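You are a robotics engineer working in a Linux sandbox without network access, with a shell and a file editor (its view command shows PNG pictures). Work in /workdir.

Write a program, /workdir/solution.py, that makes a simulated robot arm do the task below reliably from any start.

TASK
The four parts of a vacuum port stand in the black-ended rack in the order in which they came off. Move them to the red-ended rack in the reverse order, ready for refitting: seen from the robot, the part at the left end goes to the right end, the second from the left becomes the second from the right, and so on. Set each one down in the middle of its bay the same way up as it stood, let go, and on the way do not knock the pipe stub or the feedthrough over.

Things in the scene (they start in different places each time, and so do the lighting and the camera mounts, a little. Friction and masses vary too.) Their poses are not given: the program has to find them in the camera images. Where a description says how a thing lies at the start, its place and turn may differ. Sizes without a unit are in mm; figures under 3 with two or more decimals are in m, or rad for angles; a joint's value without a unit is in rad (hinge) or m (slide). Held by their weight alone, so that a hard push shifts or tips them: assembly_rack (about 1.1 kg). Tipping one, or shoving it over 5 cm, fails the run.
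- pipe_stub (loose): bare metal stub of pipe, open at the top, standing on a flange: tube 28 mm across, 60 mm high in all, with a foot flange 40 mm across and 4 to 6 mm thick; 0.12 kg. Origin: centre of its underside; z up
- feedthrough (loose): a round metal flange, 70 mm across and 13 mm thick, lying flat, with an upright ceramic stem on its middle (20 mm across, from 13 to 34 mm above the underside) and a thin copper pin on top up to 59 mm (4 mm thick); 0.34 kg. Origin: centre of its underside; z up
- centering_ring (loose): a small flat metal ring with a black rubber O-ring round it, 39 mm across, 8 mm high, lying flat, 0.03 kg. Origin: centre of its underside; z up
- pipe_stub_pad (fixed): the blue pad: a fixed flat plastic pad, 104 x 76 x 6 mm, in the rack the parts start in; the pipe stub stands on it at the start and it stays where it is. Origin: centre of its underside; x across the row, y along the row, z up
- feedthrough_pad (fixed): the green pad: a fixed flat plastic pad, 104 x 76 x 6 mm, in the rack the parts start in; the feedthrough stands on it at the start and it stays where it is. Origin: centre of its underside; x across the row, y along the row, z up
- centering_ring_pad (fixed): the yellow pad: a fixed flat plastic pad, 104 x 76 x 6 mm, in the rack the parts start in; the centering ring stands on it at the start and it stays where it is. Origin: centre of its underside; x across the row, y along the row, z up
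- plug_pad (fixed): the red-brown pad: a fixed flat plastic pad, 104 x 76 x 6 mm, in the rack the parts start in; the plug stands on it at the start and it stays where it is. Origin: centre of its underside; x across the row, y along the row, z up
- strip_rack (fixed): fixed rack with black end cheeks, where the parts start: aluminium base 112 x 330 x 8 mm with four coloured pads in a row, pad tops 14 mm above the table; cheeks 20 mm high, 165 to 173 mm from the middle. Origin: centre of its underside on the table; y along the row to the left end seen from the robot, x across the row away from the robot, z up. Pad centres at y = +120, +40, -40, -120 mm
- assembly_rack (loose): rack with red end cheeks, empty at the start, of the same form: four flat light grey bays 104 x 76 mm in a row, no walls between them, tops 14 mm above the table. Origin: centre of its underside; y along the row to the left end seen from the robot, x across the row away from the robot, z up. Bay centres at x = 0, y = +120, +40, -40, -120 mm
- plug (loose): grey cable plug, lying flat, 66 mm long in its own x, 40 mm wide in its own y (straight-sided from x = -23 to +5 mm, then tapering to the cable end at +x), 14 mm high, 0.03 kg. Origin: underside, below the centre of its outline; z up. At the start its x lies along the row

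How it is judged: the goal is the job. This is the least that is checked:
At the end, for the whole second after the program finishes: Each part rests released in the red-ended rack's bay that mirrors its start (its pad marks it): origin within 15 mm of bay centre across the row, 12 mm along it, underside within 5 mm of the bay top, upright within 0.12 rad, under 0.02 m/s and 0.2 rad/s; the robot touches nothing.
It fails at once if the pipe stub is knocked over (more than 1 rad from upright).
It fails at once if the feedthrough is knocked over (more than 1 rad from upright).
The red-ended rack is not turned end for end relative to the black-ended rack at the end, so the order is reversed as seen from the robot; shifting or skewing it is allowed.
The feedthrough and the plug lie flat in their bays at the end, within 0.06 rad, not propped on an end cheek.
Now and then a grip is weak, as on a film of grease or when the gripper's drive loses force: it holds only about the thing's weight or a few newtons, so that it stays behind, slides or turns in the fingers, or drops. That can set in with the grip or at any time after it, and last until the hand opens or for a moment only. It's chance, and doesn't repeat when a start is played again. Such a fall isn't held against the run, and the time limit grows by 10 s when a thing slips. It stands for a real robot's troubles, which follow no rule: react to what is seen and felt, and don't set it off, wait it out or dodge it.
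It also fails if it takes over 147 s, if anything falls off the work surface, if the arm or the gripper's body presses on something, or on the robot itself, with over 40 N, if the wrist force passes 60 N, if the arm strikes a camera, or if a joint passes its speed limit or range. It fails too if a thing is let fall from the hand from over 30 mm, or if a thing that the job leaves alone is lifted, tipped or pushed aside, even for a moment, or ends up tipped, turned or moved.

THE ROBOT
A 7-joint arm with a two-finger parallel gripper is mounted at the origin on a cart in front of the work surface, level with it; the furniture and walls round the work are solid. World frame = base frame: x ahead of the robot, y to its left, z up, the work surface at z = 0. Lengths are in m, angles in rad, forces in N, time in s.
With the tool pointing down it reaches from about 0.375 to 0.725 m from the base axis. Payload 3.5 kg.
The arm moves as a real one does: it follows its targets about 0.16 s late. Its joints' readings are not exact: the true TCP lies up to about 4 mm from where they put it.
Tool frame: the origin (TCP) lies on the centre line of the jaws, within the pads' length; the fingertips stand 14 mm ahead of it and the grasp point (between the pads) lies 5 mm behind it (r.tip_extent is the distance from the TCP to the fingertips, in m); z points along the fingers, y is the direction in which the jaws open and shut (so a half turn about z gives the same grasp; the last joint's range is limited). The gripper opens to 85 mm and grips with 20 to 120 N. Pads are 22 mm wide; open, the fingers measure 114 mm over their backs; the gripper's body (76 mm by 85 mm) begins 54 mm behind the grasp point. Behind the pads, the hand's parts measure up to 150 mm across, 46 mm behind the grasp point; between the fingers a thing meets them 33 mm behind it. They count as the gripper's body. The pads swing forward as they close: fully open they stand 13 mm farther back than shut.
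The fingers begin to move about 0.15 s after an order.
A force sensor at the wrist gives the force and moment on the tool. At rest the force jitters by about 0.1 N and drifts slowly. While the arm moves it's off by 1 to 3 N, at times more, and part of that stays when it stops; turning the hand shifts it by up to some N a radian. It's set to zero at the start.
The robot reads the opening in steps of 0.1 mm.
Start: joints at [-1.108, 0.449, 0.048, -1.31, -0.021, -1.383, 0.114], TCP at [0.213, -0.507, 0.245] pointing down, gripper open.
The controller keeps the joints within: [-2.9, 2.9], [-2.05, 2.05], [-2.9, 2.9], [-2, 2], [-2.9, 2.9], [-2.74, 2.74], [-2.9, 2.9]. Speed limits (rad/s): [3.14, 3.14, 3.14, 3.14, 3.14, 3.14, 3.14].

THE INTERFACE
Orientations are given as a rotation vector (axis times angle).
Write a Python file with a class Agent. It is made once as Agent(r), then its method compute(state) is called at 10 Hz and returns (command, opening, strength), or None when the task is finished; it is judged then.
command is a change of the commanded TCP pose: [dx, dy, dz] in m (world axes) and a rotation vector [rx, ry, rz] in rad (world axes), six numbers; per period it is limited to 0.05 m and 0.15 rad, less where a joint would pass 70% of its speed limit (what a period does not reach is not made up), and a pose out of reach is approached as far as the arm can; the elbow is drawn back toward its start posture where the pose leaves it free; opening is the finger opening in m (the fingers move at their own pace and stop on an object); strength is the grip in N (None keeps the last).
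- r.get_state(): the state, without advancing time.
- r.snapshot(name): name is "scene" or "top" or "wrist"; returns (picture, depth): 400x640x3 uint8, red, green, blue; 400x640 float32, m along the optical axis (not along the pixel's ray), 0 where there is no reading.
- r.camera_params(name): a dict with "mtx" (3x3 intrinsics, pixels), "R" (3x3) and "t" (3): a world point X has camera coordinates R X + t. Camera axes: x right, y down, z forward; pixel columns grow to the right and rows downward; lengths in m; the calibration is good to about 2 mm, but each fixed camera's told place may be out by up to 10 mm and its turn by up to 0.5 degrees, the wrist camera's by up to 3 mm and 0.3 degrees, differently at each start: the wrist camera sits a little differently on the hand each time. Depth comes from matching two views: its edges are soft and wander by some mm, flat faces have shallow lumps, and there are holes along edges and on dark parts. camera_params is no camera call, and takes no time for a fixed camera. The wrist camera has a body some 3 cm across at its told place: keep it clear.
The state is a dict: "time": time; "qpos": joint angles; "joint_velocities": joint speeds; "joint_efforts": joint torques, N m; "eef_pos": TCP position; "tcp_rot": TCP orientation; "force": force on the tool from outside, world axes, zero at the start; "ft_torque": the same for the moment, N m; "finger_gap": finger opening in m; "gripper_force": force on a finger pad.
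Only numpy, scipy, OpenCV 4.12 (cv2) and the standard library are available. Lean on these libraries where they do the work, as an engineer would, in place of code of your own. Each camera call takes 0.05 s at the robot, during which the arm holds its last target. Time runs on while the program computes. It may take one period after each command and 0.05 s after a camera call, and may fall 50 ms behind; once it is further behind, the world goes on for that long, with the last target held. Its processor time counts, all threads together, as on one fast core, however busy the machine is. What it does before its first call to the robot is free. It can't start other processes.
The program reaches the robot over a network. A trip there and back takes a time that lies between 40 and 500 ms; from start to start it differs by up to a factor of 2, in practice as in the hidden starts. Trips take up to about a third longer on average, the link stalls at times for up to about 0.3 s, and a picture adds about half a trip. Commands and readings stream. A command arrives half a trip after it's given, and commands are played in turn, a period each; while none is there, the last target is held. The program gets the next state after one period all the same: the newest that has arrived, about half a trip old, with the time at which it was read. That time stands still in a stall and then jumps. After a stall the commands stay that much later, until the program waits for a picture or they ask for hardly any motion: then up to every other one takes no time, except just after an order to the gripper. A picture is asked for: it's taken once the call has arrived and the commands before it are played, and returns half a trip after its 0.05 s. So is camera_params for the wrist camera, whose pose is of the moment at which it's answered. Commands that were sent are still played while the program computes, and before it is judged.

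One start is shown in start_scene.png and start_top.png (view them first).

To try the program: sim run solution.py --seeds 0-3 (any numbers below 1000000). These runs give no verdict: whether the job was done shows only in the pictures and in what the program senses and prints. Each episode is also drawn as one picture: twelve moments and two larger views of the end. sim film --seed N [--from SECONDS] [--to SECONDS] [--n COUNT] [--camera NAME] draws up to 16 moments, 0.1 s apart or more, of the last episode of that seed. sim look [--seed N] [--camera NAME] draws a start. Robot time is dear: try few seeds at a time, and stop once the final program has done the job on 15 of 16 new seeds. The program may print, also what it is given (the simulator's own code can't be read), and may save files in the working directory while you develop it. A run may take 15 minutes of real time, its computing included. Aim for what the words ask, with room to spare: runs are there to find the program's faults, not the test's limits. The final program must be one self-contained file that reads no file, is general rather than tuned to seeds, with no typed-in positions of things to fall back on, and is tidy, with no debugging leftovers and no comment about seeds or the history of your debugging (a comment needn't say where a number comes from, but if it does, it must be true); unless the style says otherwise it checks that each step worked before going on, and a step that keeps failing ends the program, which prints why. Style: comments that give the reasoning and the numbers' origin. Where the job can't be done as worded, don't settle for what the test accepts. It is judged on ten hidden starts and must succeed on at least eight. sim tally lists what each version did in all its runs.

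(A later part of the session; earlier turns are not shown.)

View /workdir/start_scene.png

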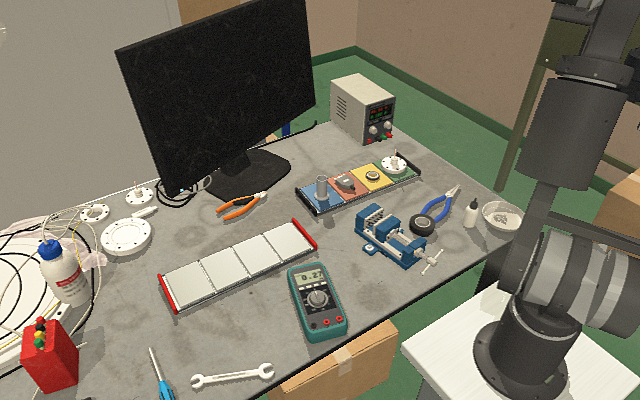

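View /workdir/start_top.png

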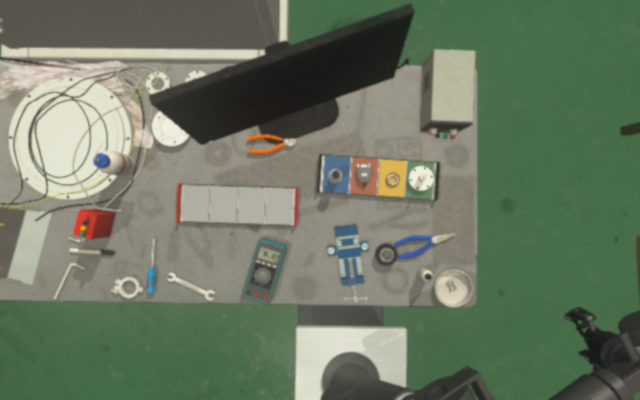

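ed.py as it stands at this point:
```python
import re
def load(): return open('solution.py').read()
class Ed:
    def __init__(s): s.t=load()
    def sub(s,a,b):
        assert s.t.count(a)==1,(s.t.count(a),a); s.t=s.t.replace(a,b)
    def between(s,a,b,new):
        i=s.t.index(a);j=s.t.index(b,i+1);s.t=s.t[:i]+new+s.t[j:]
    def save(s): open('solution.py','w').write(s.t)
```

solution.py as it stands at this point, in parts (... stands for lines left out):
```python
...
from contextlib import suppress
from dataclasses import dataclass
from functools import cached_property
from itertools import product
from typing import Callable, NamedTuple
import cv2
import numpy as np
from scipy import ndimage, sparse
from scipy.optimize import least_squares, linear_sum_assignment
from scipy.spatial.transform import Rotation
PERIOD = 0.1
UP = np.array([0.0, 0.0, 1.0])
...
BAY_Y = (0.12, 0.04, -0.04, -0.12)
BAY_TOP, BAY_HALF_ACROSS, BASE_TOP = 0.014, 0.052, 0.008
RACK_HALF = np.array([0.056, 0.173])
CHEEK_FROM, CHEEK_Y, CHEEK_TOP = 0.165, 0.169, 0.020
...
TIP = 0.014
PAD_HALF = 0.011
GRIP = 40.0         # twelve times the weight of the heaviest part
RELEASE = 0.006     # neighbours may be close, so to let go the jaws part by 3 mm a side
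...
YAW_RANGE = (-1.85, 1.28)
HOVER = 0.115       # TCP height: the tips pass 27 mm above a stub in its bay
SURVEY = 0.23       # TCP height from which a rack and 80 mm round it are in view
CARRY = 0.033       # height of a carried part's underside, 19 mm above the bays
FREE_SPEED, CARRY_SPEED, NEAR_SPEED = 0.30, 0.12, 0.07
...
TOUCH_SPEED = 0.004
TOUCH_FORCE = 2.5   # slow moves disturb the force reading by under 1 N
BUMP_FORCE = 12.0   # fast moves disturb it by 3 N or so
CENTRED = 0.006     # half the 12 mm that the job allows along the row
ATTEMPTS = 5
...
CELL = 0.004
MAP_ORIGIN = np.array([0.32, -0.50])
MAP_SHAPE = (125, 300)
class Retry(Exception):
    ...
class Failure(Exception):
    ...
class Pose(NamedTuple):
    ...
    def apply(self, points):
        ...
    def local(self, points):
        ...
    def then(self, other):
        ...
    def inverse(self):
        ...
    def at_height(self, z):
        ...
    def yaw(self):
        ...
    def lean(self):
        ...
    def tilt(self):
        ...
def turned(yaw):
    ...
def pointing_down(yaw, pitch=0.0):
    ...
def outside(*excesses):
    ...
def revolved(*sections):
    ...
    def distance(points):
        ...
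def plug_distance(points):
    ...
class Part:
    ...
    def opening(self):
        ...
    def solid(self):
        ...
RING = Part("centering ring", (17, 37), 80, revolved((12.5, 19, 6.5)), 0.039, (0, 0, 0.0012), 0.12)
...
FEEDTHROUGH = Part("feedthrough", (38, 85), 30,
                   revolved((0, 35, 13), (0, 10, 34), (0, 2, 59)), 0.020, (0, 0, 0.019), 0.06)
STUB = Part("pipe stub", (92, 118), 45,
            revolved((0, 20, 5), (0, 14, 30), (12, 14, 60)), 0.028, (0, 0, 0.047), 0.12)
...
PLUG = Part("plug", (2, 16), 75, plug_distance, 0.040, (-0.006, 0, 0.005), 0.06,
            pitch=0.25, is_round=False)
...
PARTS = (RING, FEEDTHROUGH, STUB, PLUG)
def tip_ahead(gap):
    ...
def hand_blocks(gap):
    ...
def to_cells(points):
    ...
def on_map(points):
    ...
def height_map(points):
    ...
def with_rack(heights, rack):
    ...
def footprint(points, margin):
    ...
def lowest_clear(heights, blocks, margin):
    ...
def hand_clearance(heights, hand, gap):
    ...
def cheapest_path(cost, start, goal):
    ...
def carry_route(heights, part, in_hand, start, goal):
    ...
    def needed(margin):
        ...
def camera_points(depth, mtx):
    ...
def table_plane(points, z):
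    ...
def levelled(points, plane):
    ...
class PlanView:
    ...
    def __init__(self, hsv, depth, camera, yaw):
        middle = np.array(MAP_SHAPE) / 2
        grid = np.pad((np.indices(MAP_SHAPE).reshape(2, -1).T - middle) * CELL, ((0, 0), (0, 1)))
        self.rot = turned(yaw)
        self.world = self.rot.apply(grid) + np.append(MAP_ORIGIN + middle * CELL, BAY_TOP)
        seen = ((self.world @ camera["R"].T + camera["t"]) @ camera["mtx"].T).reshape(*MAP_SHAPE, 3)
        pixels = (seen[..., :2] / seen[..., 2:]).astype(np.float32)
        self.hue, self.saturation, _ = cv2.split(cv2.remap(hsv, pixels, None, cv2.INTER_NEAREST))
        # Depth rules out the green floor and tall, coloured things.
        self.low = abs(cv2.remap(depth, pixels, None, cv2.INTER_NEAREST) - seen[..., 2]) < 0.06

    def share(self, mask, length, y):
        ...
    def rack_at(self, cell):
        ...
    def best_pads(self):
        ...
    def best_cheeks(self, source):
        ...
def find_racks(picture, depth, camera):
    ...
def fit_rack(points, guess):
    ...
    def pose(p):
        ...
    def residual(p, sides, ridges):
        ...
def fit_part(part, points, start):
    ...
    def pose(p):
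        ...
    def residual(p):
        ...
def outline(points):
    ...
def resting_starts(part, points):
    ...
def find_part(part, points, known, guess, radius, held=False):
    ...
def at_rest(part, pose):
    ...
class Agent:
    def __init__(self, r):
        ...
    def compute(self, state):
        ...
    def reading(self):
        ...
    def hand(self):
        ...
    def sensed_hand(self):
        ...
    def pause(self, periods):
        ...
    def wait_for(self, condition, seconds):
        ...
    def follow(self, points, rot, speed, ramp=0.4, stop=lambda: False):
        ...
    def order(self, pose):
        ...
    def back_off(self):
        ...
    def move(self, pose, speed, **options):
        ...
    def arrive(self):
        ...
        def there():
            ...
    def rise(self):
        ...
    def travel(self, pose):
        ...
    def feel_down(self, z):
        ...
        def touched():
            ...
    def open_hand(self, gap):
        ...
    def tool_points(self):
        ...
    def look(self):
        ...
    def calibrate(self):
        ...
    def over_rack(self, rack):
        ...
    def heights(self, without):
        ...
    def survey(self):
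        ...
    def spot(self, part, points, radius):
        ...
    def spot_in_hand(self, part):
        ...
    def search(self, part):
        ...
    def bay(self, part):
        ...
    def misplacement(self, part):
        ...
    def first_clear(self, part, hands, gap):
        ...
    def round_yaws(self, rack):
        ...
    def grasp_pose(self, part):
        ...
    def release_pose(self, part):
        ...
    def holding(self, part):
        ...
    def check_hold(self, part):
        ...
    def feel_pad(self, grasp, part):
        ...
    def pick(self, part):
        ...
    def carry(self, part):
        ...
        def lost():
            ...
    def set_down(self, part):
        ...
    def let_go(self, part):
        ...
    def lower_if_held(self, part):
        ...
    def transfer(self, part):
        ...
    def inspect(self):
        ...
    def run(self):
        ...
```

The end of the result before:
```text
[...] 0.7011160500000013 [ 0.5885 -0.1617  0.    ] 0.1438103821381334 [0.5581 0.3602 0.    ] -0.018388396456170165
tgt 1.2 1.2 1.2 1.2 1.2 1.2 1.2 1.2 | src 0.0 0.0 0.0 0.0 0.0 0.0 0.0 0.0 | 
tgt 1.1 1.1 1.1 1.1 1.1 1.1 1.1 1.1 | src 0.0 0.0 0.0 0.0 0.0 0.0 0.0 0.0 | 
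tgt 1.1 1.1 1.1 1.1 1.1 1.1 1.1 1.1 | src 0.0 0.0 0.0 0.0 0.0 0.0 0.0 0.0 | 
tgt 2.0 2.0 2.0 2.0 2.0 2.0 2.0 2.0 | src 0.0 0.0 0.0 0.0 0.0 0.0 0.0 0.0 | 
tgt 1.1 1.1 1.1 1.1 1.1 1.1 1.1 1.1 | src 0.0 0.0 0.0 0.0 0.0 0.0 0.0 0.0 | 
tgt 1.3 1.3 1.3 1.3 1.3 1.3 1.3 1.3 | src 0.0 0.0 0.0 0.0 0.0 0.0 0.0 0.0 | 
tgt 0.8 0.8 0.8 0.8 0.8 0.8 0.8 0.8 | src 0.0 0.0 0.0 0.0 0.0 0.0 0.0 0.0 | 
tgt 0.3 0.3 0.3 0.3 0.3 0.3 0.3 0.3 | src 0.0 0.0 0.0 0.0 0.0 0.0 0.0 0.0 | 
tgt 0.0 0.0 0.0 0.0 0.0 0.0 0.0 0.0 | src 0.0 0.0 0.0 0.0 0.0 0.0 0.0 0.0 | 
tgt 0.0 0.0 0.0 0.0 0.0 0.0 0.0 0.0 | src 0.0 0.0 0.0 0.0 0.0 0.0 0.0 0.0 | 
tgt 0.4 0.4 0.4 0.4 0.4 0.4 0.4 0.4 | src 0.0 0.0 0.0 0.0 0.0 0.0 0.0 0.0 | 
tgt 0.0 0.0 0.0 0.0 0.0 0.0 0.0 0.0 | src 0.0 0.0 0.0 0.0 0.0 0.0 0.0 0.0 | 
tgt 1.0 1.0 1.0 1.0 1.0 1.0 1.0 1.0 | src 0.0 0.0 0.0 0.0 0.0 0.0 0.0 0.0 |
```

```bash
cd /workdir; cat > e8.py <<'E'
from ed import *
e=Ed()
e.sub('''        # Depth rules out the green floor and tall, coloured things.
        self.low = abs(cv2.remap(depth, pixels, None, cv2.INTER_NEAREST) - seen[..., 2]) < 0.06
''','''        # Depth rules out the green floor and tall, coloured things; its holes rule out nothing.
        depth = cv2.remap(depth, pixels, None, cv2.INTER_NEAREST)
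        self.low = (depth == 0) | (abs(depth - seen[..., 2]) < 0.06)
''')
e.save()
E
python3 e8.py; rm data/r_*; cat solution.py tail_log.py > dev.py; for s in 102 130 145 155; do sim run dev.py --seeds $s; done
```

```bash
cd /workdir; sed -n 1,330p solution.py
```

```bash
cd /workdir; sed -n 330,730p solution.py
```

```text
seed 102: ran (73.53 s, 0.89 s of it while the program computed)
  peaks (forces smoothed over 0.04 s; joint_speed as a share of its limit): {'wrist_N': 16.21, 'joint_speed': 0.26}
  printed:
    left to right: pipe stub, feedthrough, plug, centering ring
    22.4 s, centering ring: in its bay, 0.9 mm from the middle
    37.8 s, feedthrough: in its bay, 1.1 mm from the middle
    55.6 s, pipe stub: in its bay, 1.1 mm from the middle
    70.6 s, plug: in its bay, 1.3 mm from the middle
    mm from the middles of the bays: centering ring 1.6, feedthrough 2.3, pipe stub 2.5, plug 2.4
    done at 71.9 s
    log 1799224075
seed 102 drawn, picture: /workdir/pics/film_19_102.png
1 run
seed 130: ran (95.22 s, 0.72 s of it while the program computed)
  peaks (forces smoothed over 0.04 s; joint_speed as a share of its limit): {'wrist_N': 15.94, 'joint_speed': 0.51}
  printed:
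    left to right: centering ring, feedthrough, plug, pipe stub
    16.9 s, centering ring: it has left the fingers
    34.1 s, centering ring: in its bay, 0.4 mm from the middle
    47.3 s, feedthrough: in its bay, 0.1 mm from the middle
    65.4 s, pipe stub: in its bay, 0.8 mm from the middle
    71.6 s, plug: it has left the fingers
    91.3 s, plug: in its bay, 1.5 mm from the middle
    mm from the middles of the bays: centering ring 2.7, feedthrough 0.4, pipe stub 1.4, plug 2.5
    done at 93.5 s
    log 1799224367
seed 130 drawn, picture: /workdir/pics/film_20_130.png
1 run
seed 145: ran (73.53 s, 0.83 s of it while the program computed)
  peaks (forces smoothed over 0.04 s; joint_speed as a share of its limit): {'wrist_N': 19.26, 'joint_speed': 0.35}
  printed:
    left to right: plug, pipe stub, feedthrough, centering ring
    23.2 s, centering ring: in its bay, 0.4 mm from the middle
    35.7 s, feedthrough: in its bay, 0.3 mm from the middle
    50.6 s, pipe stub: in its bay, 0.1 mm from the middle
    69.6 s, plug: in its bay, 0.8 mm from the middle
    mm from the middles of the bays: centering ring 0.7, feedthrough 0.7, pipe stub 2.0, plug 2.5
    done at 71.9 s
    log 1799224560
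seed 145 drawn, picture: /workdir/pics/film_21_145.png
1 run
seed 155: ran (90.11 s, 0.69 s of it while the program computed)
  peaks (forces smoothed over 0.04 s; joint_speed as a share of its limit): {'wrist_N': 12.4, 'joint_speed': 0.4}
  printed:
    left to right: pipe stub, plug, feedthrough, centering ring
    22.6 s, centering ring: in its bay, 0.2 mm from the middle
    27.9 s, feedthrough: it slid in the fingers
    49.6 s, feedthrough: in its bay, 0.2 mm from the middle
    67.8 s, pipe stub: in its bay, 0.8 mm from the middle
    86.2 s, plug: in its bay, 0.7 mm from the middle
    mm from the middles of the bays: centering ring 2.6, feedthrough 1.1, pipe stub 1.8, plug 2.2
    done at 88.5 s
    log 1799224861
seed 155 drawn, picture: /workdir/pics/film_22_155.png
1 run
```

```text
"""Move the four parts of a vacuum port to the red-ended rack, in reverse order.

The top camera finds the two racks and, from the pads' colours, the order of the
parts. Everything finer comes from the wrist camera's depth, to which models of
the racks and parts are fitted. Each part is looked at, gripped, seen in the hand,
carried, set down by touch and looked at again; whatever goes wrong leads back to
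looking for the part. Parts travel low and round the other parts, so that one that
slips has only a short fall onto a clear, flat surface.

Units are m, rad, N and s. Heights are counted from the table as the wrist camera
sees it; Agent.table_z turns them into the arm's readings. Each step of the job is
a generator that yields one command a period.
"""
from contextlib import suppress
from dataclasses import dataclass
from functools import cached_property
from itertools import product
from typing import Callable, NamedTuple

import cv2
import numpy as np
from scipy import ndimage, sparse
from scipy.optimize import least_squares, linear_sum_assignment
from scipy.spatial.transform import Rotation

PERIOD = 0.1
UP = np.array([0.0, 0.0, 1.0])

# The racks, from the task's description.
BAY_Y = (0.12, 0.04, -0.04, -0.12)
BAY_TOP, BAY_HALF_ACROSS, BASE_TOP = 0.014, 0.052, 0.008
RACK_HALF = np.array([0.056, 0.173])
CHEEK_FROM, CHEEK_Y, CHEEK_TOP = 0.165, 0.169, 0.020

# The hand, from the task's description: how far ahead of the TCP the shut
# fingertips stand, and half the width of a pad.
TIP = 0.014
PAD_HALF = 0.011
GRIP = 40.0         # twelve times the weight of the heaviest part
RELEASE = 0.006     # neighbours may be close, so to let go the jaws part by 3 mm a side
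# The last joint stands at about (bearing of the TCP) - yaw + 0.1, and the bench
# needs bearings up to 0.8, so these yaws keep it inside its 2.9 rad. They also
# span less than a half turn, so the short way between two of them is in range.
YAW_RANGE = (-1.85, 1.28)

HOVER = 0.115       # TCP height: the tips pass 27 mm above a stub in its bay
SURVEY = 0.23       # TCP height from which a rack and 80 mm round it are in view
CARRY = 0.033       # height of a carried part's underside, 19 mm above the bays
FREE_SPEED, CARRY_SPEED, NEAR_SPEED = 0.30, 0.12, 0.07
# Pressing on a rack was measured at 6 N/mm. At this speed a second's delay on
# the link costs 24 N, well under the 60 N allowed at the wrist.
TOUCH_SPEED = 0.004
TOUCH_FORCE = 2.5   # slow moves disturb the force reading by under 1 N
BUMP_FORCE = 12.0   # fast moves disturb it by 3 N or so

CENTRED = 0.006     # half the 12 mm that the job allows along the row
ATTEMPTS = 5

# The height map covers the bench as far as the arm reaches.
CELL = 0.004
MAP_ORIGIN = np.array([0.32, -0.50])
MAP_SHAPE = (125, 300)


class Retry(Exception):
    """A step went wrong in a way that a fresh look and a new grip may mend."""


class Failure(Exception):
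    """The job cannot go on."""


# ---------------------------------------------------------------- geometry

class Pose(NamedTuple):
    pos: np.ndarray
    rot: Rotation

    def apply(self, points):
        return self.rot.apply(points) + self.pos

    def local(self, points):
        return self.rot.apply(points - self.pos, inverse=True)

    def then(self, other):
        """The pose that `other` has when it is given in this frame."""
        return Pose(self.apply(other.pos), self.rot * other.rot)

    def inverse(self):
        return Pose(self.local(np.zeros(3)), self.rot.inv())

    def at_height(self, z):
        return Pose(np.append(self.pos[:2], z), self.rot)

    @property
    def yaw(self):
        x_axis = self.rot.apply([1.0, 0.0, 0.0])
        return np.arctan2(x_axis[1], x_axis[0])

    @property
    def lean(self):
        """The shortest turn that takes the vertical to this frame's z axis."""
        return Rotation.align_vectors([self.rot.apply(UP)], [UP])[0]

    @property
    def tilt(self):
        return self.lean.magnitude()


def turned(yaw):
    return Rotation.from_euler("z", yaw)


def pointing_down(yaw, pitch=0.0):
    """Hand with its camera side towards `yaw`; `pitch` leans it away from there."""
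    return Rotation.from_euler("xyz", [np.pi, -pitch, yaw])


def outside(*excesses):
    """Signed distance from a convex solid, given those from each of its faces."""
    excess = np.array(excesses)
    return np.linalg.norm(np.maximum(excess, 0), axis=0) + np.minimum(excess.max(0), 0)


# The parts' models have no underside, which is never seen and would only draw the
# fit to the wrong face.

def revolved(*sections):
    """Signed distance from rings given as (inner radius, outer radius, top) in mm."""
    def distance(points):
        r, z = 1000 * np.hypot(points[:, 0], points[:, 1]), 1000 * points[:, 2]
        return np.min([outside(np.maximum(r - outer, (inner or -outer) - r), z - top)
                       for inner, outer, top in sections], axis=0) / 1000
    return distance


def plug_distance(points):
    """Signed distance from the plug. The taper (to 20 mm wide at x = 22), the
    connector and the cable end were measured in wrist camera pictures."""
    x, y, z = 1000 * points[:, 0], 1000 * abs(points[:, 1]), 1000 * points[:, 2]
    side = np.maximum(y - 20, 0.507 * (x - 5) + 0.862 * (y - 20))
    shell = outside(np.maximum(x - 22, -23 - x), side, z - 14)
    connector = outside(abs(x + 26) - 6, y - 18, z - 11)
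    cable = outside(abs(x - 26) - 7, y - 4, z - 11)
    return np.min([shell, connector, cable], axis=0) / 1000


@dataclass(frozen=True)
class Part:
    name: str
    pad_hue: tuple          # OpenCV hue range of its pad
    pad_saturation: int     # the least saturation of its pad
    distance: Callable      # signed distance from its surface, in its own frame
    width: float            # between the pads
    tips_at: tuple          # where the fingertips go, in its own frame
    flat: float             # the tilt that the job allows it
    pitch: float = 0.0      # of the hand, about the line on which the jaws shut
    is_round: bool = True

    @property
    def opening(self):
        """8 mm a side covers the errors of sight and keeps the hand narrow."""
        return self.width + 0.016

    @cached_property
    def solid(self):
        """Points that fill the part, 2 mm apart."""
        grid = np.mgrid[-36:37:2, -36:37:2, 0:61:2].reshape(3, -1).T / 1000
        return grid[self.distance(grid) < 0.0005]


# Sizes are the task's, but for the bores, the floor inside the stub and the ring's
# height, which are as the wrist camera's depth shows them. Pad colours are the
# ranges seen under varied lighting, widened. No grip is deeper than the 19 mm that
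# CARRY leaves above the bays, so a part that slides leaves the pads before it
# lands, and is not dragged over by them.
RING = Part("centering ring", (17, 37), 80, revolved((12.5, 19, 6.5)), 0.039, (0, 0, 0.0012), 0.12)
# Held by the stem: round the flange, the pin would meet the palm.
FEEDTHROUGH = Part("feedthrough", (38, 85), 30,
                   revolved((0, 35, 13), (0, 10, 34), (0, 2, 59)), 0.020, (0, 0, 0.019), 0.06)
STUB = Part("pipe stub", (92, 118), 45,
            revolved((0, 20, 5), (0, 14, 30), (12, 14, 60)), 0.028, (0, 0, 0.047), 0.12)
# Held by its straight sides, near its centre of area. When it lies across the row,
# that turns the camera towards the tall things behind the racks; the pitch draws the
# camera 38 mm back from them.
PLUG = Part("plug", (2, 16), 75, plug_distance, 0.040, (-0.006, 0, 0.005), 0.06,
            pitch=0.25, is_round=False)
# The ring goes first because the hand feels for its pad, which serves all later
# grips. The plug goes last because it is the one that needs room along the row.
PARTS = (RING, FEEDTHROUGH, STUB, PLUG)


def tip_ahead(gap):
    """Fingertips ahead of the TCP: their arc takes them 13 mm back at 85 mm."""
    return TIP - 0.013 * (gap / 0.085) ** 2.75


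def hand_blocks(gap):
    """Corners of boxes that enclose the hand, in the tool frame. Fingers and body
    are from the task's sizes; the linkage, the camera's place and the wrist were measured."""
    tip = tip_ahead(gap)
    # Each is (range in x, half the width in y, range in z).
    boxes = [((-PAD_HALF, PAD_HALF), gap / 2 + 0.0145, (tip - 0.045, tip)),     # fingers
             ((-0.020, 0.020), gap / 2 + 0.035, (tip - 0.075, tip - 0.042)),    # lower linkage
             ((-0.020, 0.020), gap / 4 + 0.056, (-0.100, -0.062)),              # upper linkage
             ((-0.043, 0.043), 0.043, (-0.350, -0.059)),                        # body and wrist
             ((0.000, 0.102), 0.036, (-0.150, -0.110))]                         # camera
    return [np.array(list(product(xs, (-y, y), zs))) for xs, y, zs in boxes]


# ---------------------------------------------------------------- height maps

def to_cells(points):
    return np.rint((points[..., :2] - MAP_ORIGIN) / CELL).astype(int)


def on_map(points):
    cells = to_cells(points)
    return np.all((cells >= 0) & (cells < MAP_SHAPE), axis=-1)


def height_map(points):
    """The highest point in each cell, -inf where there is none."""
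    points = points[on_map(points)]
    heights = np.full(MAP_SHAPE, -np.inf, np.float32)
    np.maximum.at(heights, tuple(to_cells(points).T), points[:, 2].astype(np.float32))
    return heights


def with_rack(heights, rack):
    """The map with an empty rack drawn over whatever was seen there."""
    centres = np.indices(MAP_SHAPE).reshape(2, -1).T * CELL + MAP_ORIGIN
    x, y, _ = abs(rack.local(np.pad(centres, ((0, 0), (0, 1))))).T
    inside = (x < RACK_HALF[0]) & (y < RACK_HALF[1])
    tops = np.select([y > CHEEK_FROM, x < BAY_HALF_ACROSS], [CHEEK_TOP, BAY_TOP], BASE_TOP)
    drawn = np.where(inside, tops, heights.ravel())
    return drawn.reshape(MAP_SHAPE).astype(np.float32)


def footprint(points, margin):
    """Mask of the cells within `margin` of the points' outline, centred on (0, 0)."""
    half = int((abs(points[:, :2]).max() + margin) / CELL) + 2
    hull = cv2.convexHull((points[:, :2] / CELL + half).astype(np.float32))
    # Drawn at 1 mm, so that the margin is not rounded to whole cells.
    fine = np.ones((8 * half + 1,) * 2, np.uint8)
    cv2.fillConvexPoly(fine, np.rint(4 * hull[..., ::-1]).astype(np.int32), 0)
    distance = cv2.distanceTransform(fine, cv2.DIST_L2, 5)[::4, ::4]
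    return (distance <= margin / CELL * 4).astype(np.uint8)


def lowest_clear(heights, blocks, margin):
    """For each cell, the lowest height of an origin there that keeps the blocks
    (points about that origin, world axes) above all within `margin` of them."""
    return np.max([cv2.dilate(heights, footprint(block, margin)) - block[:, 2].min()
                   for block in blocks], axis=0)


def hand_clearance(heights, hand, gap):
    """The least sideways room between the hand and the things in the map."""
    cells = np.argwhere(np.isfinite(heights))
    cells = cells[np.linalg.norm(cells * CELL + MAP_ORIGIN - hand.pos[:2], axis=1) < 0.3]
    # The ring's grip is 1 mm above a surface, so 3 mm are allowed for the map's noise.
    tops = np.column_stack([cells * CELL + MAP_ORIGIN, heights[tuple(cells.T)] - 0.003])
    # Each cell stands for a solid column.
    columns = np.vstack([tops] + [tops[tops[:, 2] > down] - down * UP for down in np.arange(0.02, 0.5, 0.02)])
    x, y, z = hand.local(columns).T
    room = 1.0
    for block in hand_blocks(gap):
        low, high = block.min(0), block.max(0)
        level = (z > low[2]) & (z < high[2])
        room = outside(np.maximum(low[0] - x[level], x[level] - high[0]), abs(y[level]) - high[1]).min(initial=room)
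    return room


def cheapest_path(cost, start, goal):
    """Cells from start to goal, through a map of the cost of each metre."""
    index = np.arange(cost.size).reshape(cost.shape)
    pairs = [(index[1:], index[:-1], 1), (index[:, 1:], index[:, :-1], 1),
             (index[1:, 1:], index[:-1, :-1], 2 ** 0.5), (index[1:, :-1], index[:-1, 1:], 2 ** 0.5)]
    a, b, length = (np.concatenate([np.broadcast_to(p[k], p[0].shape).ravel() for p in pairs])
                    for k in range(3))
    graph = sparse.csr_matrix((length * (cost.flat[a] + cost.flat[b]), (a, b)), (cost.size,) * 2)
    _, previous = sparse.csgraph.dijkstra(graph, directed=False, indices=index[tuple(goal)],
                                          return_predecessors=True)
    path = [index[tuple(start)]]
    while previous[path[-1]] >= 0:
        path.append(previous[path[-1]])
    return np.transpose(np.unravel_index(path, cost.shape))


def carry_route(heights, part, in_hand, start, goal):
    """TCP points from above `start` to above `goal` that keep a fall short."""
    rots = (start.rot, Rotation.concatenate([start.rot, goal.rot]).mean(), goal.rot)
    load = in_hand.apply(part.solid)
    loads = np.vstack([rot.apply(load) for rot in rots])
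    blocks = [np.vstack([rot.apply(block) for rot in rots]) for block in hand_blocks(part.width)]
    below_tcp = -loads[:, 2].min()

    def needed(margin):
        """TCP heights that pass 8 mm above everything."""
        return np.maximum(lowest_clear(heights, blocks + [loads], margin) + 0.008, CARRY + below_tcp)

    # The route is chosen with a wider margin than it is flown with, which leaves
    # room to round its corners. Rising 10 mm counts as three times the way.
    cost = 1 + (needed(0.011) - CARRY - below_tcp) / 0.005
    # A part dropped across an edge may tip, so edges count four times the way.
    under = footprint(loads, 0.0)
    cost += 3 * np.minimum((cv2.dilate(heights, under) - cv2.erode(heights, under)) / BAY_TOP, 1)
    # From 0.25 m up, the arm's wrist juts out 0.12 m to one side: shun what is that tall.
    cost += 50 * (ndimage.distance_transform_edt(heights < 0.25) * CELL < 0.12)

    xy = cheapest_path(cost, to_cells(start.pos), to_cells(goal.pos)) * CELL + MAP_ORIGIN
    xy = ndimage.gaussian_filter1d(xy, 2.5, axis=0, mode="nearest")
    xy = np.vstack([start.pos[:2], xy[2:-2], goal.pos[:2]])
    z = needed(0.006)[tuple(to_cells(xy).T)]
    # Rise before an obstacle and sink after it, on a slope of 1 in 1.
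    z = ndimage.grey_dilation(z, structure=-CELL * abs(np.arange(-25, 26)), mode="nearest")
    return np.column_stack([xy, z])


# ---------------------------------------------------------------- vision

def camera_points(depth, mtx):
    v, u = np.indices(depth.shape)
    return np.dstack([(u - mtx[0, 2]) / mtx[0, 0] * depth, (v - mtx[1, 2]) / mtx[1, 1] * depth, depth])


def table_plane(points, z):
    """(a, b, c) of the table's z = ax + by + c, from points within 8 mm of `z`."""
    points = points[::7]
```

```text
    points = points[::7]
    design = np.column_stack([points[:, :2], np.ones(len(points))])
    plane = np.array([0.0, 0.0, z])
    for band in (0.008, 0.004, 0.002, 0.002):
        near = abs(points[:, 2] - design @ plane) < band
        if near.sum() < 200:
            raise Failure("the table is not in the picture")
        plane = np.linalg.lstsq(design[near], points[near, 2], rcond=None)[0]
    return plane


def levelled(points, plane):
    return points - np.outer(points[:, :2] @ plane[:2] + plane[2], UP)


class PlanView:
    """The top camera's picture, redrawn at bay height on a grid turned by `yaw`."""

    def __init__(self, hsv, depth, camera, yaw):
        middle = np.array(MAP_SHAPE) / 2
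        grid = np.pad((np.indices(MAP_SHAPE).reshape(2, -1).T - middle) * CELL, ((0, 0), (0, 1)))
        self.rot = turned(yaw)
        self.world = self.rot.apply(grid) + np.append(MAP_ORIGIN + middle * CELL, BAY_TOP)
        seen = ((self.world @ camera["R"].T + camera["t"]) @ camera["mtx"].T).reshape(*MAP_SHAPE, 3)
        pixels = (seen[..., :2] / seen[..., 2:]).astype(np.float32)
        self.hue, self.saturation, _ = cv2.split(cv2.remap(hsv, pixels, None, cv2.INTER_NEAREST))
        # Depth rules out the green floor and tall, coloured things; its holes rule out nothing.
        depth = cv2.remap(depth, pixels, None, cv2.INTER_NEAREST)
        self.low = (depth == 0) | (abs(depth - seen[..., 2]) < 0.06)

    def share(self, mask, length, y):
        """For a rack in each cell: how much the mask fills of a strip across it, at `y` along it."""
        box = (round(length / CELL) | 1, round(2 * BAY_HALF_ACROSS / CELL) | 1)
        filled = cv2.blur((mask & self.low).astype(np.float32), box)
        return np.roll(filled, -round(y / CELL), axis=1).ravel()

    def rack_at(self, cell):
        return Pose(self.world[cell] * [1, 1, 0], self.rot)

    def best_pads(self):
        """Score and pose of the likeliest black-ended rack, and each colour's share of each bay."""
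        colours = [(self.hue >= part.pad_hue[0]) & (self.hue <= part.pad_hue[1])
                   & (self.saturation > part.pad_saturation) for part in PARTS]
        pads = np.array([[self.share(colour, 0.076, y) for colour in colours] for y in BAY_Y])
        # Every bay must show a colour, and every colour must show in a bay.
        score = (pads.max(0) + pads.max(1)).sum(0)
        cell = score.argmax()
        return score[cell], self.rack_at(cell), pads[..., cell]

    def best_cheeks(self, source):
        """Score and pose of the likeliest red-ended rack."""
        # The red-brown pad could pass for a cheek, so the other rack is left out.
        elsewhere = np.any(abs(source.local(self.world)[:, :2]) > RACK_HALF, axis=1).reshape(MAP_SHAPE)
        red = ((self.hue < 9) | (self.hue > 165)) & (self.saturation > 70) & elsewhere
        score = np.minimum(self.share(red, 0.020, CHEEK_Y), self.share(red, 0.020, -CHEEK_Y))
        cell = score.argmax()
        if score[cell] < 0.1:   # a cheek fills 0.4 of its strip
            return 0.0, None
        # The score's peak is broad; the middles of the two cheeks fix the pose.
        points = self.world[(red & self.low).ravel()] * [1, 1, 0]
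        x, y, _ = self.rack_at(cell).local(points).T
        left, right = (points[(abs(x) < 0.085) & (abs(y - end) < 0.02)].mean(0) for end in (CHEEK_Y, -CHEEK_Y))
        return score[cell], Pose((left + right) / 2, turned(np.arctan2(right[0] - left[0], left[1] - right[1])))


def find_racks(picture, depth, camera):
    """Rough poses of the black-ended and the red-ended rack in the top camera's
    picture, and the parts in the order in which they stand, left to right."""
    hsv = cv2.cvtColor(picture, cv2.COLOR_RGB2HSV)
    # The rows run across the robot's view; yaws up to 0.5 rad either way are tried.
    views = [PlanView(hsv, depth, camera, yaw) for yaw in np.linspace(-0.5, 0.5, 21)]
    _, source, pads = max((view.best_pads() for view in views), key=lambda found: found[0])
    _, target = max((view.best_cheeks(source) for view in views), key=lambda found: found[0])
    bays, order = linear_sum_assignment(pads, maximize=True)
    # The feedthrough leaves half of its pad in sight, the other parts more.
    if pads[bays, order].min() < 0.15 or target is None:
        raise Failure("the top camera does not show both racks and all four pads")
    return source, target, [PARTS[k] for k in order]


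def fit_rack(points, guess):
    """Fit the ridges of the cheeks, and the long sides half way up the 8 mm base."""
    def pose(p):
        return Pose(np.array([p[0], p[1], 0.0]), turned(p[2]))

    def residual(p, sides, ridges):
        return np.append(abs(pose(p).local(sides)[:, 0]) - RACK_HALF[0],
                         abs(pose(p).local(ridges)[:, 1]) - CHEEK_Y)

    low = points[abs(points[:, 2] - 0.005) < 0.002]
    high = points[abs(points[:, 2] - CHEEK_TOP) < 0.002]
    p = [*guess.pos[:2], guess.yaw]
    # The top camera's place and turn together may be 22 mm out at the bench.
    for band in (0.025, 0.012, 0.006):
        x, y, _ = abs(pose(p).local(low)).T
        sides = low[(abs(x - RACK_HALF[0]) < band) & (y < 0.15)]
        x, y, _ = abs(pose(p).local(high)).T
        ridges = high[(abs(y - CHEEK_Y) < band) & (x < RACK_HALF[0])]
        counts = [np.sum(sign * pose(p).local(edge)[:, axis] > 0)
                  for axis, edge in enumerate((sides, ridges)) for sign in (1, -1)]
        if min(counts) < 30:
            raise Failure("the wrist camera does not show both sides and both ends of a rack")
        p = least_squares(residual, p, args=(sides, ridges), loss="cauchy", f_scale=band / 2,
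                          x_scale=[1, 1, 8], ftol=1e-4).x
    return pose(p)


def fit_part(part, points, start):
    """Fit all six degrees of freedom; gives the cost, the pose and the share of
    the points that lie on the model."""
    def pose(p):
        return Pose(start.pos + p[:3], Rotation.from_rotvec(p[3:]) * start.rot)

    def residual(p):
        # The small last terms hold still what the shape leaves free.
        return np.append(part.distance(pose(p).local(points)), 0.002 * p[3:])

    fit = least_squares(residual, np.zeros(6), loss="cauchy", f_scale=0.0015,
                        x_scale=[1, 1, 1, 40, 40, 40], ftol=1e-4, gtol=None, max_nfev=30)
    return fit.cost, pose(fit.x), np.mean(abs(fit.fun) < 0.0025)


def outline(points):
    """The area that the points cover, and its middle at their median height."""
    tops = height_map(points)
    cells = np.argwhere(np.isfinite(tops))
    return len(cells) * CELL ** 2, np.append(cells.mean(0) * CELL + MAP_ORIGIN, np.median(tops[tuple(cells.T)]))


def resting_starts(part, points):
    """Poses from which to fit a part that lies, somehow, under these points."""
    if part.is_round:
        rots = [Rotation.identity()]
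    else:
        axis = np.linalg.eigh(np.cov(points[:, :2].T))[1][:, 1]
        rots = [turned(np.arctan2(axis[1], axis[0]) + half) for half in (0, np.pi)]
    if part is STUB and np.percentile(points[:, 2], 98) < BAY_TOP + 0.042:
        # Fallen over, it rests on its foot's rim and its top, 0.11 rad past level.
        rots += [turned(yaw) * Rotation.from_euler("y", 1.68) for yaw in np.arange(6) * np.pi / 3]
    middle = outline(points)[1]
    return [Pose(2 * middle - outline(Pose(middle, rot).apply(part.solid))[1], rot) for rot in rots]


def find_part(part, points, known, guess, radius, held=False):
    """The pose of the part among the points that stand above the `known` heights
    within `radius` of the guess, or None. A held part is fitted from the guess."""
    points = points[on_map(points) & (np.linalg.norm(points[:, :2] - guess.pos[:2], axis=1) < radius)]
    # Depth edges wander by some mm, so what is known is widened by a cell.
    known = ndimage.maximum_filter(known, 3)
    points = points[points[:, 2] > known[tuple(to_cells(points).T)] + 0.003]
    cells = tuple(to_cells(points).T)
    counts = np.zeros(MAP_SHAPE)
    np.add.at(counts, cells, 1)
    labels, _ = ndimage.label(counts >= 3, np.ones((3, 3)))
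    # The smallest part, the ring, covers 40 cells; the fingers may hide half of it.
    big = np.flatnonzero(np.bincount(labels.ravel())[1:] >= 15) + 1
    clusters = [points[labels[cells] == label] for label in big]
    clusters.sort(key=lambda cluster: np.linalg.norm(cluster[:, :2].mean(0) - guess.pos[:2]))
    for cluster in clusters[:4]:
        sample = cluster[::len(cluster) // 500 + 1]
        starts = [guess] if held else resting_starts(part, cluster)
        _, pose, share = min((fit_part(part, sample, start) for start in starts), key=lambda fit: fit[0])
        model = pose.apply(part.solid)
        if share < 0.6 or not on_map(model).all() or model[:, 2].min() < -0.005:
            continue
        # A held part, which the fingers half hide, cannot have gone far and still be
        # held; any other must be covered by its points.
        if held and np.linalg.norm(pose.pos - guess.pos) < 0.03:
            return pose
        if not held and outline(cluster)[0] > 0.6 * outline(model)[0]:
            return pose
    return None


def at_rest(part, pose):
    """The pose, laid exactly on the table or on a rack if it is flat on one."""
    for level in (0.0, BAY_TOP):
        if pose.tilt < part.flat and abs(pose.pos[2] - level) < 0.003:
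            return Pose(np.append(pose.pos[:2], level), turned(pose.yaw))
    return pose


# ---------------------------------------------------------------- the robot

class Agent:
    def __init__(self, r):
        self.r = r
        self.state = None
        self.command = None         # the commanded TCP pose, in the arm's readings
        self.opening = 0.055
        self.mount = None           # the wrist camera's pose in the tool frame
        self.mtx = None
        self.table_z = 0.0          # the table's height in the last wrist picture
        self.height_felt = False    # whether the mount's height has been put right by touch
        self.ground = None          # height map of all but the parts
        self.source = self.target = None
        self.bay_y = {}             # where along the red-ended rack each part belongs
        self.poses = {}             # where each part was last seen
        self.in_hand = None         # the gripped part's pose in the tool frame
        self.plug_yaw = 0.0         # the plug's turn in its rack, which is kept
        self.job = self.run()

    def compute(self, state):
        self.state = state
        try:
            return next(self.job), self.opening, GRIP
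        except StopIteration:
            print(f"done at {state['time']:.1f} s")
        except (Failure, Retry) as reason:
            print(f"stopped at {state['time']:.1f} s: {reason}")
        return None

    # ------------------------------------------------------------ motion

    @property
    def reading(self):
        return Pose(np.array(self.state["eef_pos"]), Rotation.from_rotvec(self.state["tcp_rot"]))

    @property
    def hand(self):
        """The commanded pose, its height counted from the table."""
        return Pose(self.command.pos - self.table_z * UP, self.command.rot)

    @property
    def sensed_hand(self):
        return Pose(self.reading.pos - self.table_z * UP, self.reading.rot)

    def pause(self, periods):
        for _ in range(periods):
            yield np.zeros(6)

    def wait_for(self, condition, seconds):
        for _ in range(round(seconds / PERIOD)):
            if condition():
                return True
            yield np.zeros(6)
        return False

    def follow(self, points, rot, speed, ramp=0.4, stop=lambda: False):
        """Run along the points while turning to `rot`, reaching `speed` in `ramp`
        seconds. Gives False if `stop` ended it; a bump backs the hand off."""
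        points = np.vstack([self.command.pos, points + self.table_z * UP])
        way = np.append(0, np.cumsum(np.linalg.norm(np.diff(points, axis=0), axis=1)))
        first, force = self.command.rot, np.array(self.state["force"])
        turn = (rot * first.inv()).as_rotvec()
        # 1.1 rad/s stays under the 0.15 rad a period that the controller takes.
        periods = int(max(way[-1] / speed, np.linalg.norm(turn) / 1.1) / PERIOD) + 1
        steps = np.convolve(np.ones(periods), np.ones(min(periods, round(ramp / PERIOD))))
        for done in np.cumsum(steps) / steps.sum():
            # Shutting jaws press a part down with up to 14 N; lifting trades that for
            # its weight. So a fall in the upward force counts only half.
            change = self.state["force"] - force
            if np.linalg.norm([*change[:2], max(change[2], change[2] / 2)]) > BUMP_FORCE:
                yield from self.back_off()
                raise Retry("the hand bumped into something")
            if stop():
                return False
            pos = np.array([np.interp(done * way[-1], way, axis) for axis in points.T])
            yield self.order(Pose(pos, Rotation.from_rotvec(done * turn) * first))
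        return True

    def order(self, pose):
        change = np.append(pose.pos - self.command.pos, (pose.rot * self.command.rot.inv()).as_rotvec())
        self.command = pose
        return change

    def back_off(self):
        """Take the target back to where the hand was stopped."""
        for pos in np.linspace(self.command.pos, self.reading.pos, 4)[1:]:
            yield self.order(Pose(pos, self.command.rot))
        yield from self.pause(8)

    def move(self, pose, speed, **options):
        return (yield from self.follow(pose.pos[None], pose.rot, speed, **options))

    def arrive(self):
        """Wait until the readings, which come late, show the hand at its target."""
        def there():
            return np.linalg.norm(self.reading.pos - self.command.pos) < 0.0015
        if not (yield from self.wait_for(there, 2.5)):
            yield from self.back_off()
            raise Retry("the hand did not reach its target")
        yield from self.pause(1)

    def rise(self):
        if self.hand.pos[2] < HOVER - 0.005:
            yield from self.move(self.hand.at_height(HOVER), 0.15, ramp=0.3)

    def travel(self, pose):
        """Take the empty hand to a pose at or above HOVER."""
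        yield from self.rise()
        yield from self.move(pose, FREE_SPEED)

    def feel_down(self, z):
        """Sink slowly, to height `z` at most; stop where something is touched."""
        force = self.state["force"][2]

        def touched():
            return self.state["force"][2] - force > TOUCH_FORCE
        yield from self.move(self.hand.at_height(z), TOUCH_SPEED, ramp=PERIOD, stop=touched)
        yield from self.wait_for(lambda: touched() or self.reading.pos[2] < self.command.pos[2] + 0.0005, 1.5)
        if not touched():
            return False
        yield self.order(self.command.at_height(self.reading.pos[2]))
        return True

    def open_hand(self, gap):
        self.opening = gap
        if not (yield from self.wait_for(lambda: self.state["finger_gap"] > gap - 0.001, 3.0)):
            raise Failure("the hand does not open")

    # ------------------------------------------------------------ looking

    def tool_points(self):
        """Take a wrist picture of the hand at rest; its points in the tool frame."""
        yield from self.pause(5)    # the arm is 0.16 s late, and then sways a little
        _, depth = self.r.snapshot("wrist")
        self.state = self.r.get_state()
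        points = self.mount.apply(camera_points(depth, self.mtx).reshape(-1, 3))
        return points.reshape(*depth.shape, 3), depth > 0

    def look(self):
        """The points that the wrist camera sees, less those of the hand."""
        points, valid = yield from self.tool_points()
        # The controller drops what it cannot do in a period: count on from where the
        # hand is, unless it holds something and may be pressed off its target.
        if self.opening > 0 and np.linalg.norm(self.reading.pos - self.command.pos) > 0.003:
            self.command = self.reading
        x, y, z = np.moveaxis(points, 2, 0)
        gap = self.state["finger_gap"]
        # All behind the fingertips is hand, but for the space between the pads.
        hand = valid & (z < tip_ahead(gap) + 0.001) & (abs(x) < 0.04) & (abs(y) < 0.085)
        hand &= (abs(y) > gap / 2 - 0.001) | (z < -0.036)
        # Soft depth edges trail a few pixels beyond it.
        valid &= cv2.dilate(hand.astype(np.uint8), np.ones((9, 9))) == 0
        points = self.reading.apply(points[valid])
        plane = table_plane(points, self.table_z)
        self.table_z = plane @ np.append(self.reading.pos[:2], 1)
        return levelled(points, plane)

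    def calibrate(self):
        """Read the wrist camera's mount and take out its sideways errors: the pads'
        faces lie evenly about the TCP, and their near edges PAD_HALF from it."""
        camera = self.r.camera_params("wrist")
        self.state = self.r.get_state()
        self.mtx = camera["mtx"]
        in_world = Pose(camera["t"], Rotation.from_matrix(camera["R"])).inverse()
        self.mount = self.reading.inverse().then(in_world)
        points, valid = yield from self.tool_points()
        x, y, z = points[valid & (abs(points[..., 2] + 0.010) < 0.010)].T
        half = self.state["finger_gap"] / 2
        faces = [y[(abs(x) < 0.005) & (abs(y - side) < 0.006)] for side in (half, -half)]
        if min(map(len, faces)) < 20:
            raise Failure("the wrist camera does not show the pads")
        error_y = (np.median(faces[0]) + np.median(faces[1])) / 2
        error_x = np.median(x[(abs(abs(y - error_y) - half - 0.003) < 0.0015) & (x > 0)]) - PAD_HALF
        self.mount = Pose(self.mount.pos - [error_x, error_y, 0], self.mount.rot)

    def over_rack(self, rack):
        """The pose that has the camera above the rack's middle, the row across its picture."""
        return Pose(rack.apply([-0.064, 0, SURVEY]), pointing_down(rack.yaw, 0.15))

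    def heights(self, without):
        """Height map of everything but one part."""
        others = [height_map(pose.apply(part.solid)) for part, pose in self.poses.items() if part is not without]
        return np.max([self.ground] + others, axis=0)

    def survey(self):
        """Find the racks, the parts and the heights of the things round them."""
        picture, depth = self.r.snapshot("top")
        camera = self.r.camera_params("top")
        source, target, row = find_racks(picture, depth, camera)
        overhead = (camera_points(depth, camera["mtx"])[depth > 0] - camera["t"]) @ camera["R"]
        overhead = overhead[on_map(overhead)]
        low = overhead[abs(overhead[:, 2]) < 0.03, 2]
        overhead = levelled(overhead, table_plane(overhead, np.median(low)))

        self.state = self.r.get_state()
        self.command = self.reading
        yield from self.travel(self.over_rack(target))
        # The first reading was taken with the arm sagging 2 mm below its target.
        yield from self.pause(4)
        yield from self.calibrate()
        self.command = self.reading
        target_view = yield from self.look()
        self.target = fit_rack(target_view, target)
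        yield from self.travel(self.over_rack(source))
        source_view = yield from self.look()
        self.source = fit_rack(source_view, source)

        # The top camera, put right by the racks, gives the tall things and fills the gaps.
        overhead += (self.source.pos - source.pos + self.target.pos - target.pos) / 2
        coarse = ndimage.grey_closing(np.maximum(height_map(overhead), 0), 3)
        fine = height_map(np.vstack([target_view, source_view]))
        heights = np.where(np.isfinite(fine) & (coarse < 0.1), fine, coarse)
        self.ground = with_rack(with_rack(ndimage.median_filter(heights, 3), self.source), self.target)

        for part, y in zip(row, BAY_Y):
            self.bay_y[part] = -y
            pad = Pose(self.source.apply([0, y, BAY_TOP]), self.source.rot)
            pose = find_part(part, source_view, self.ground, pad, 0.045)
```

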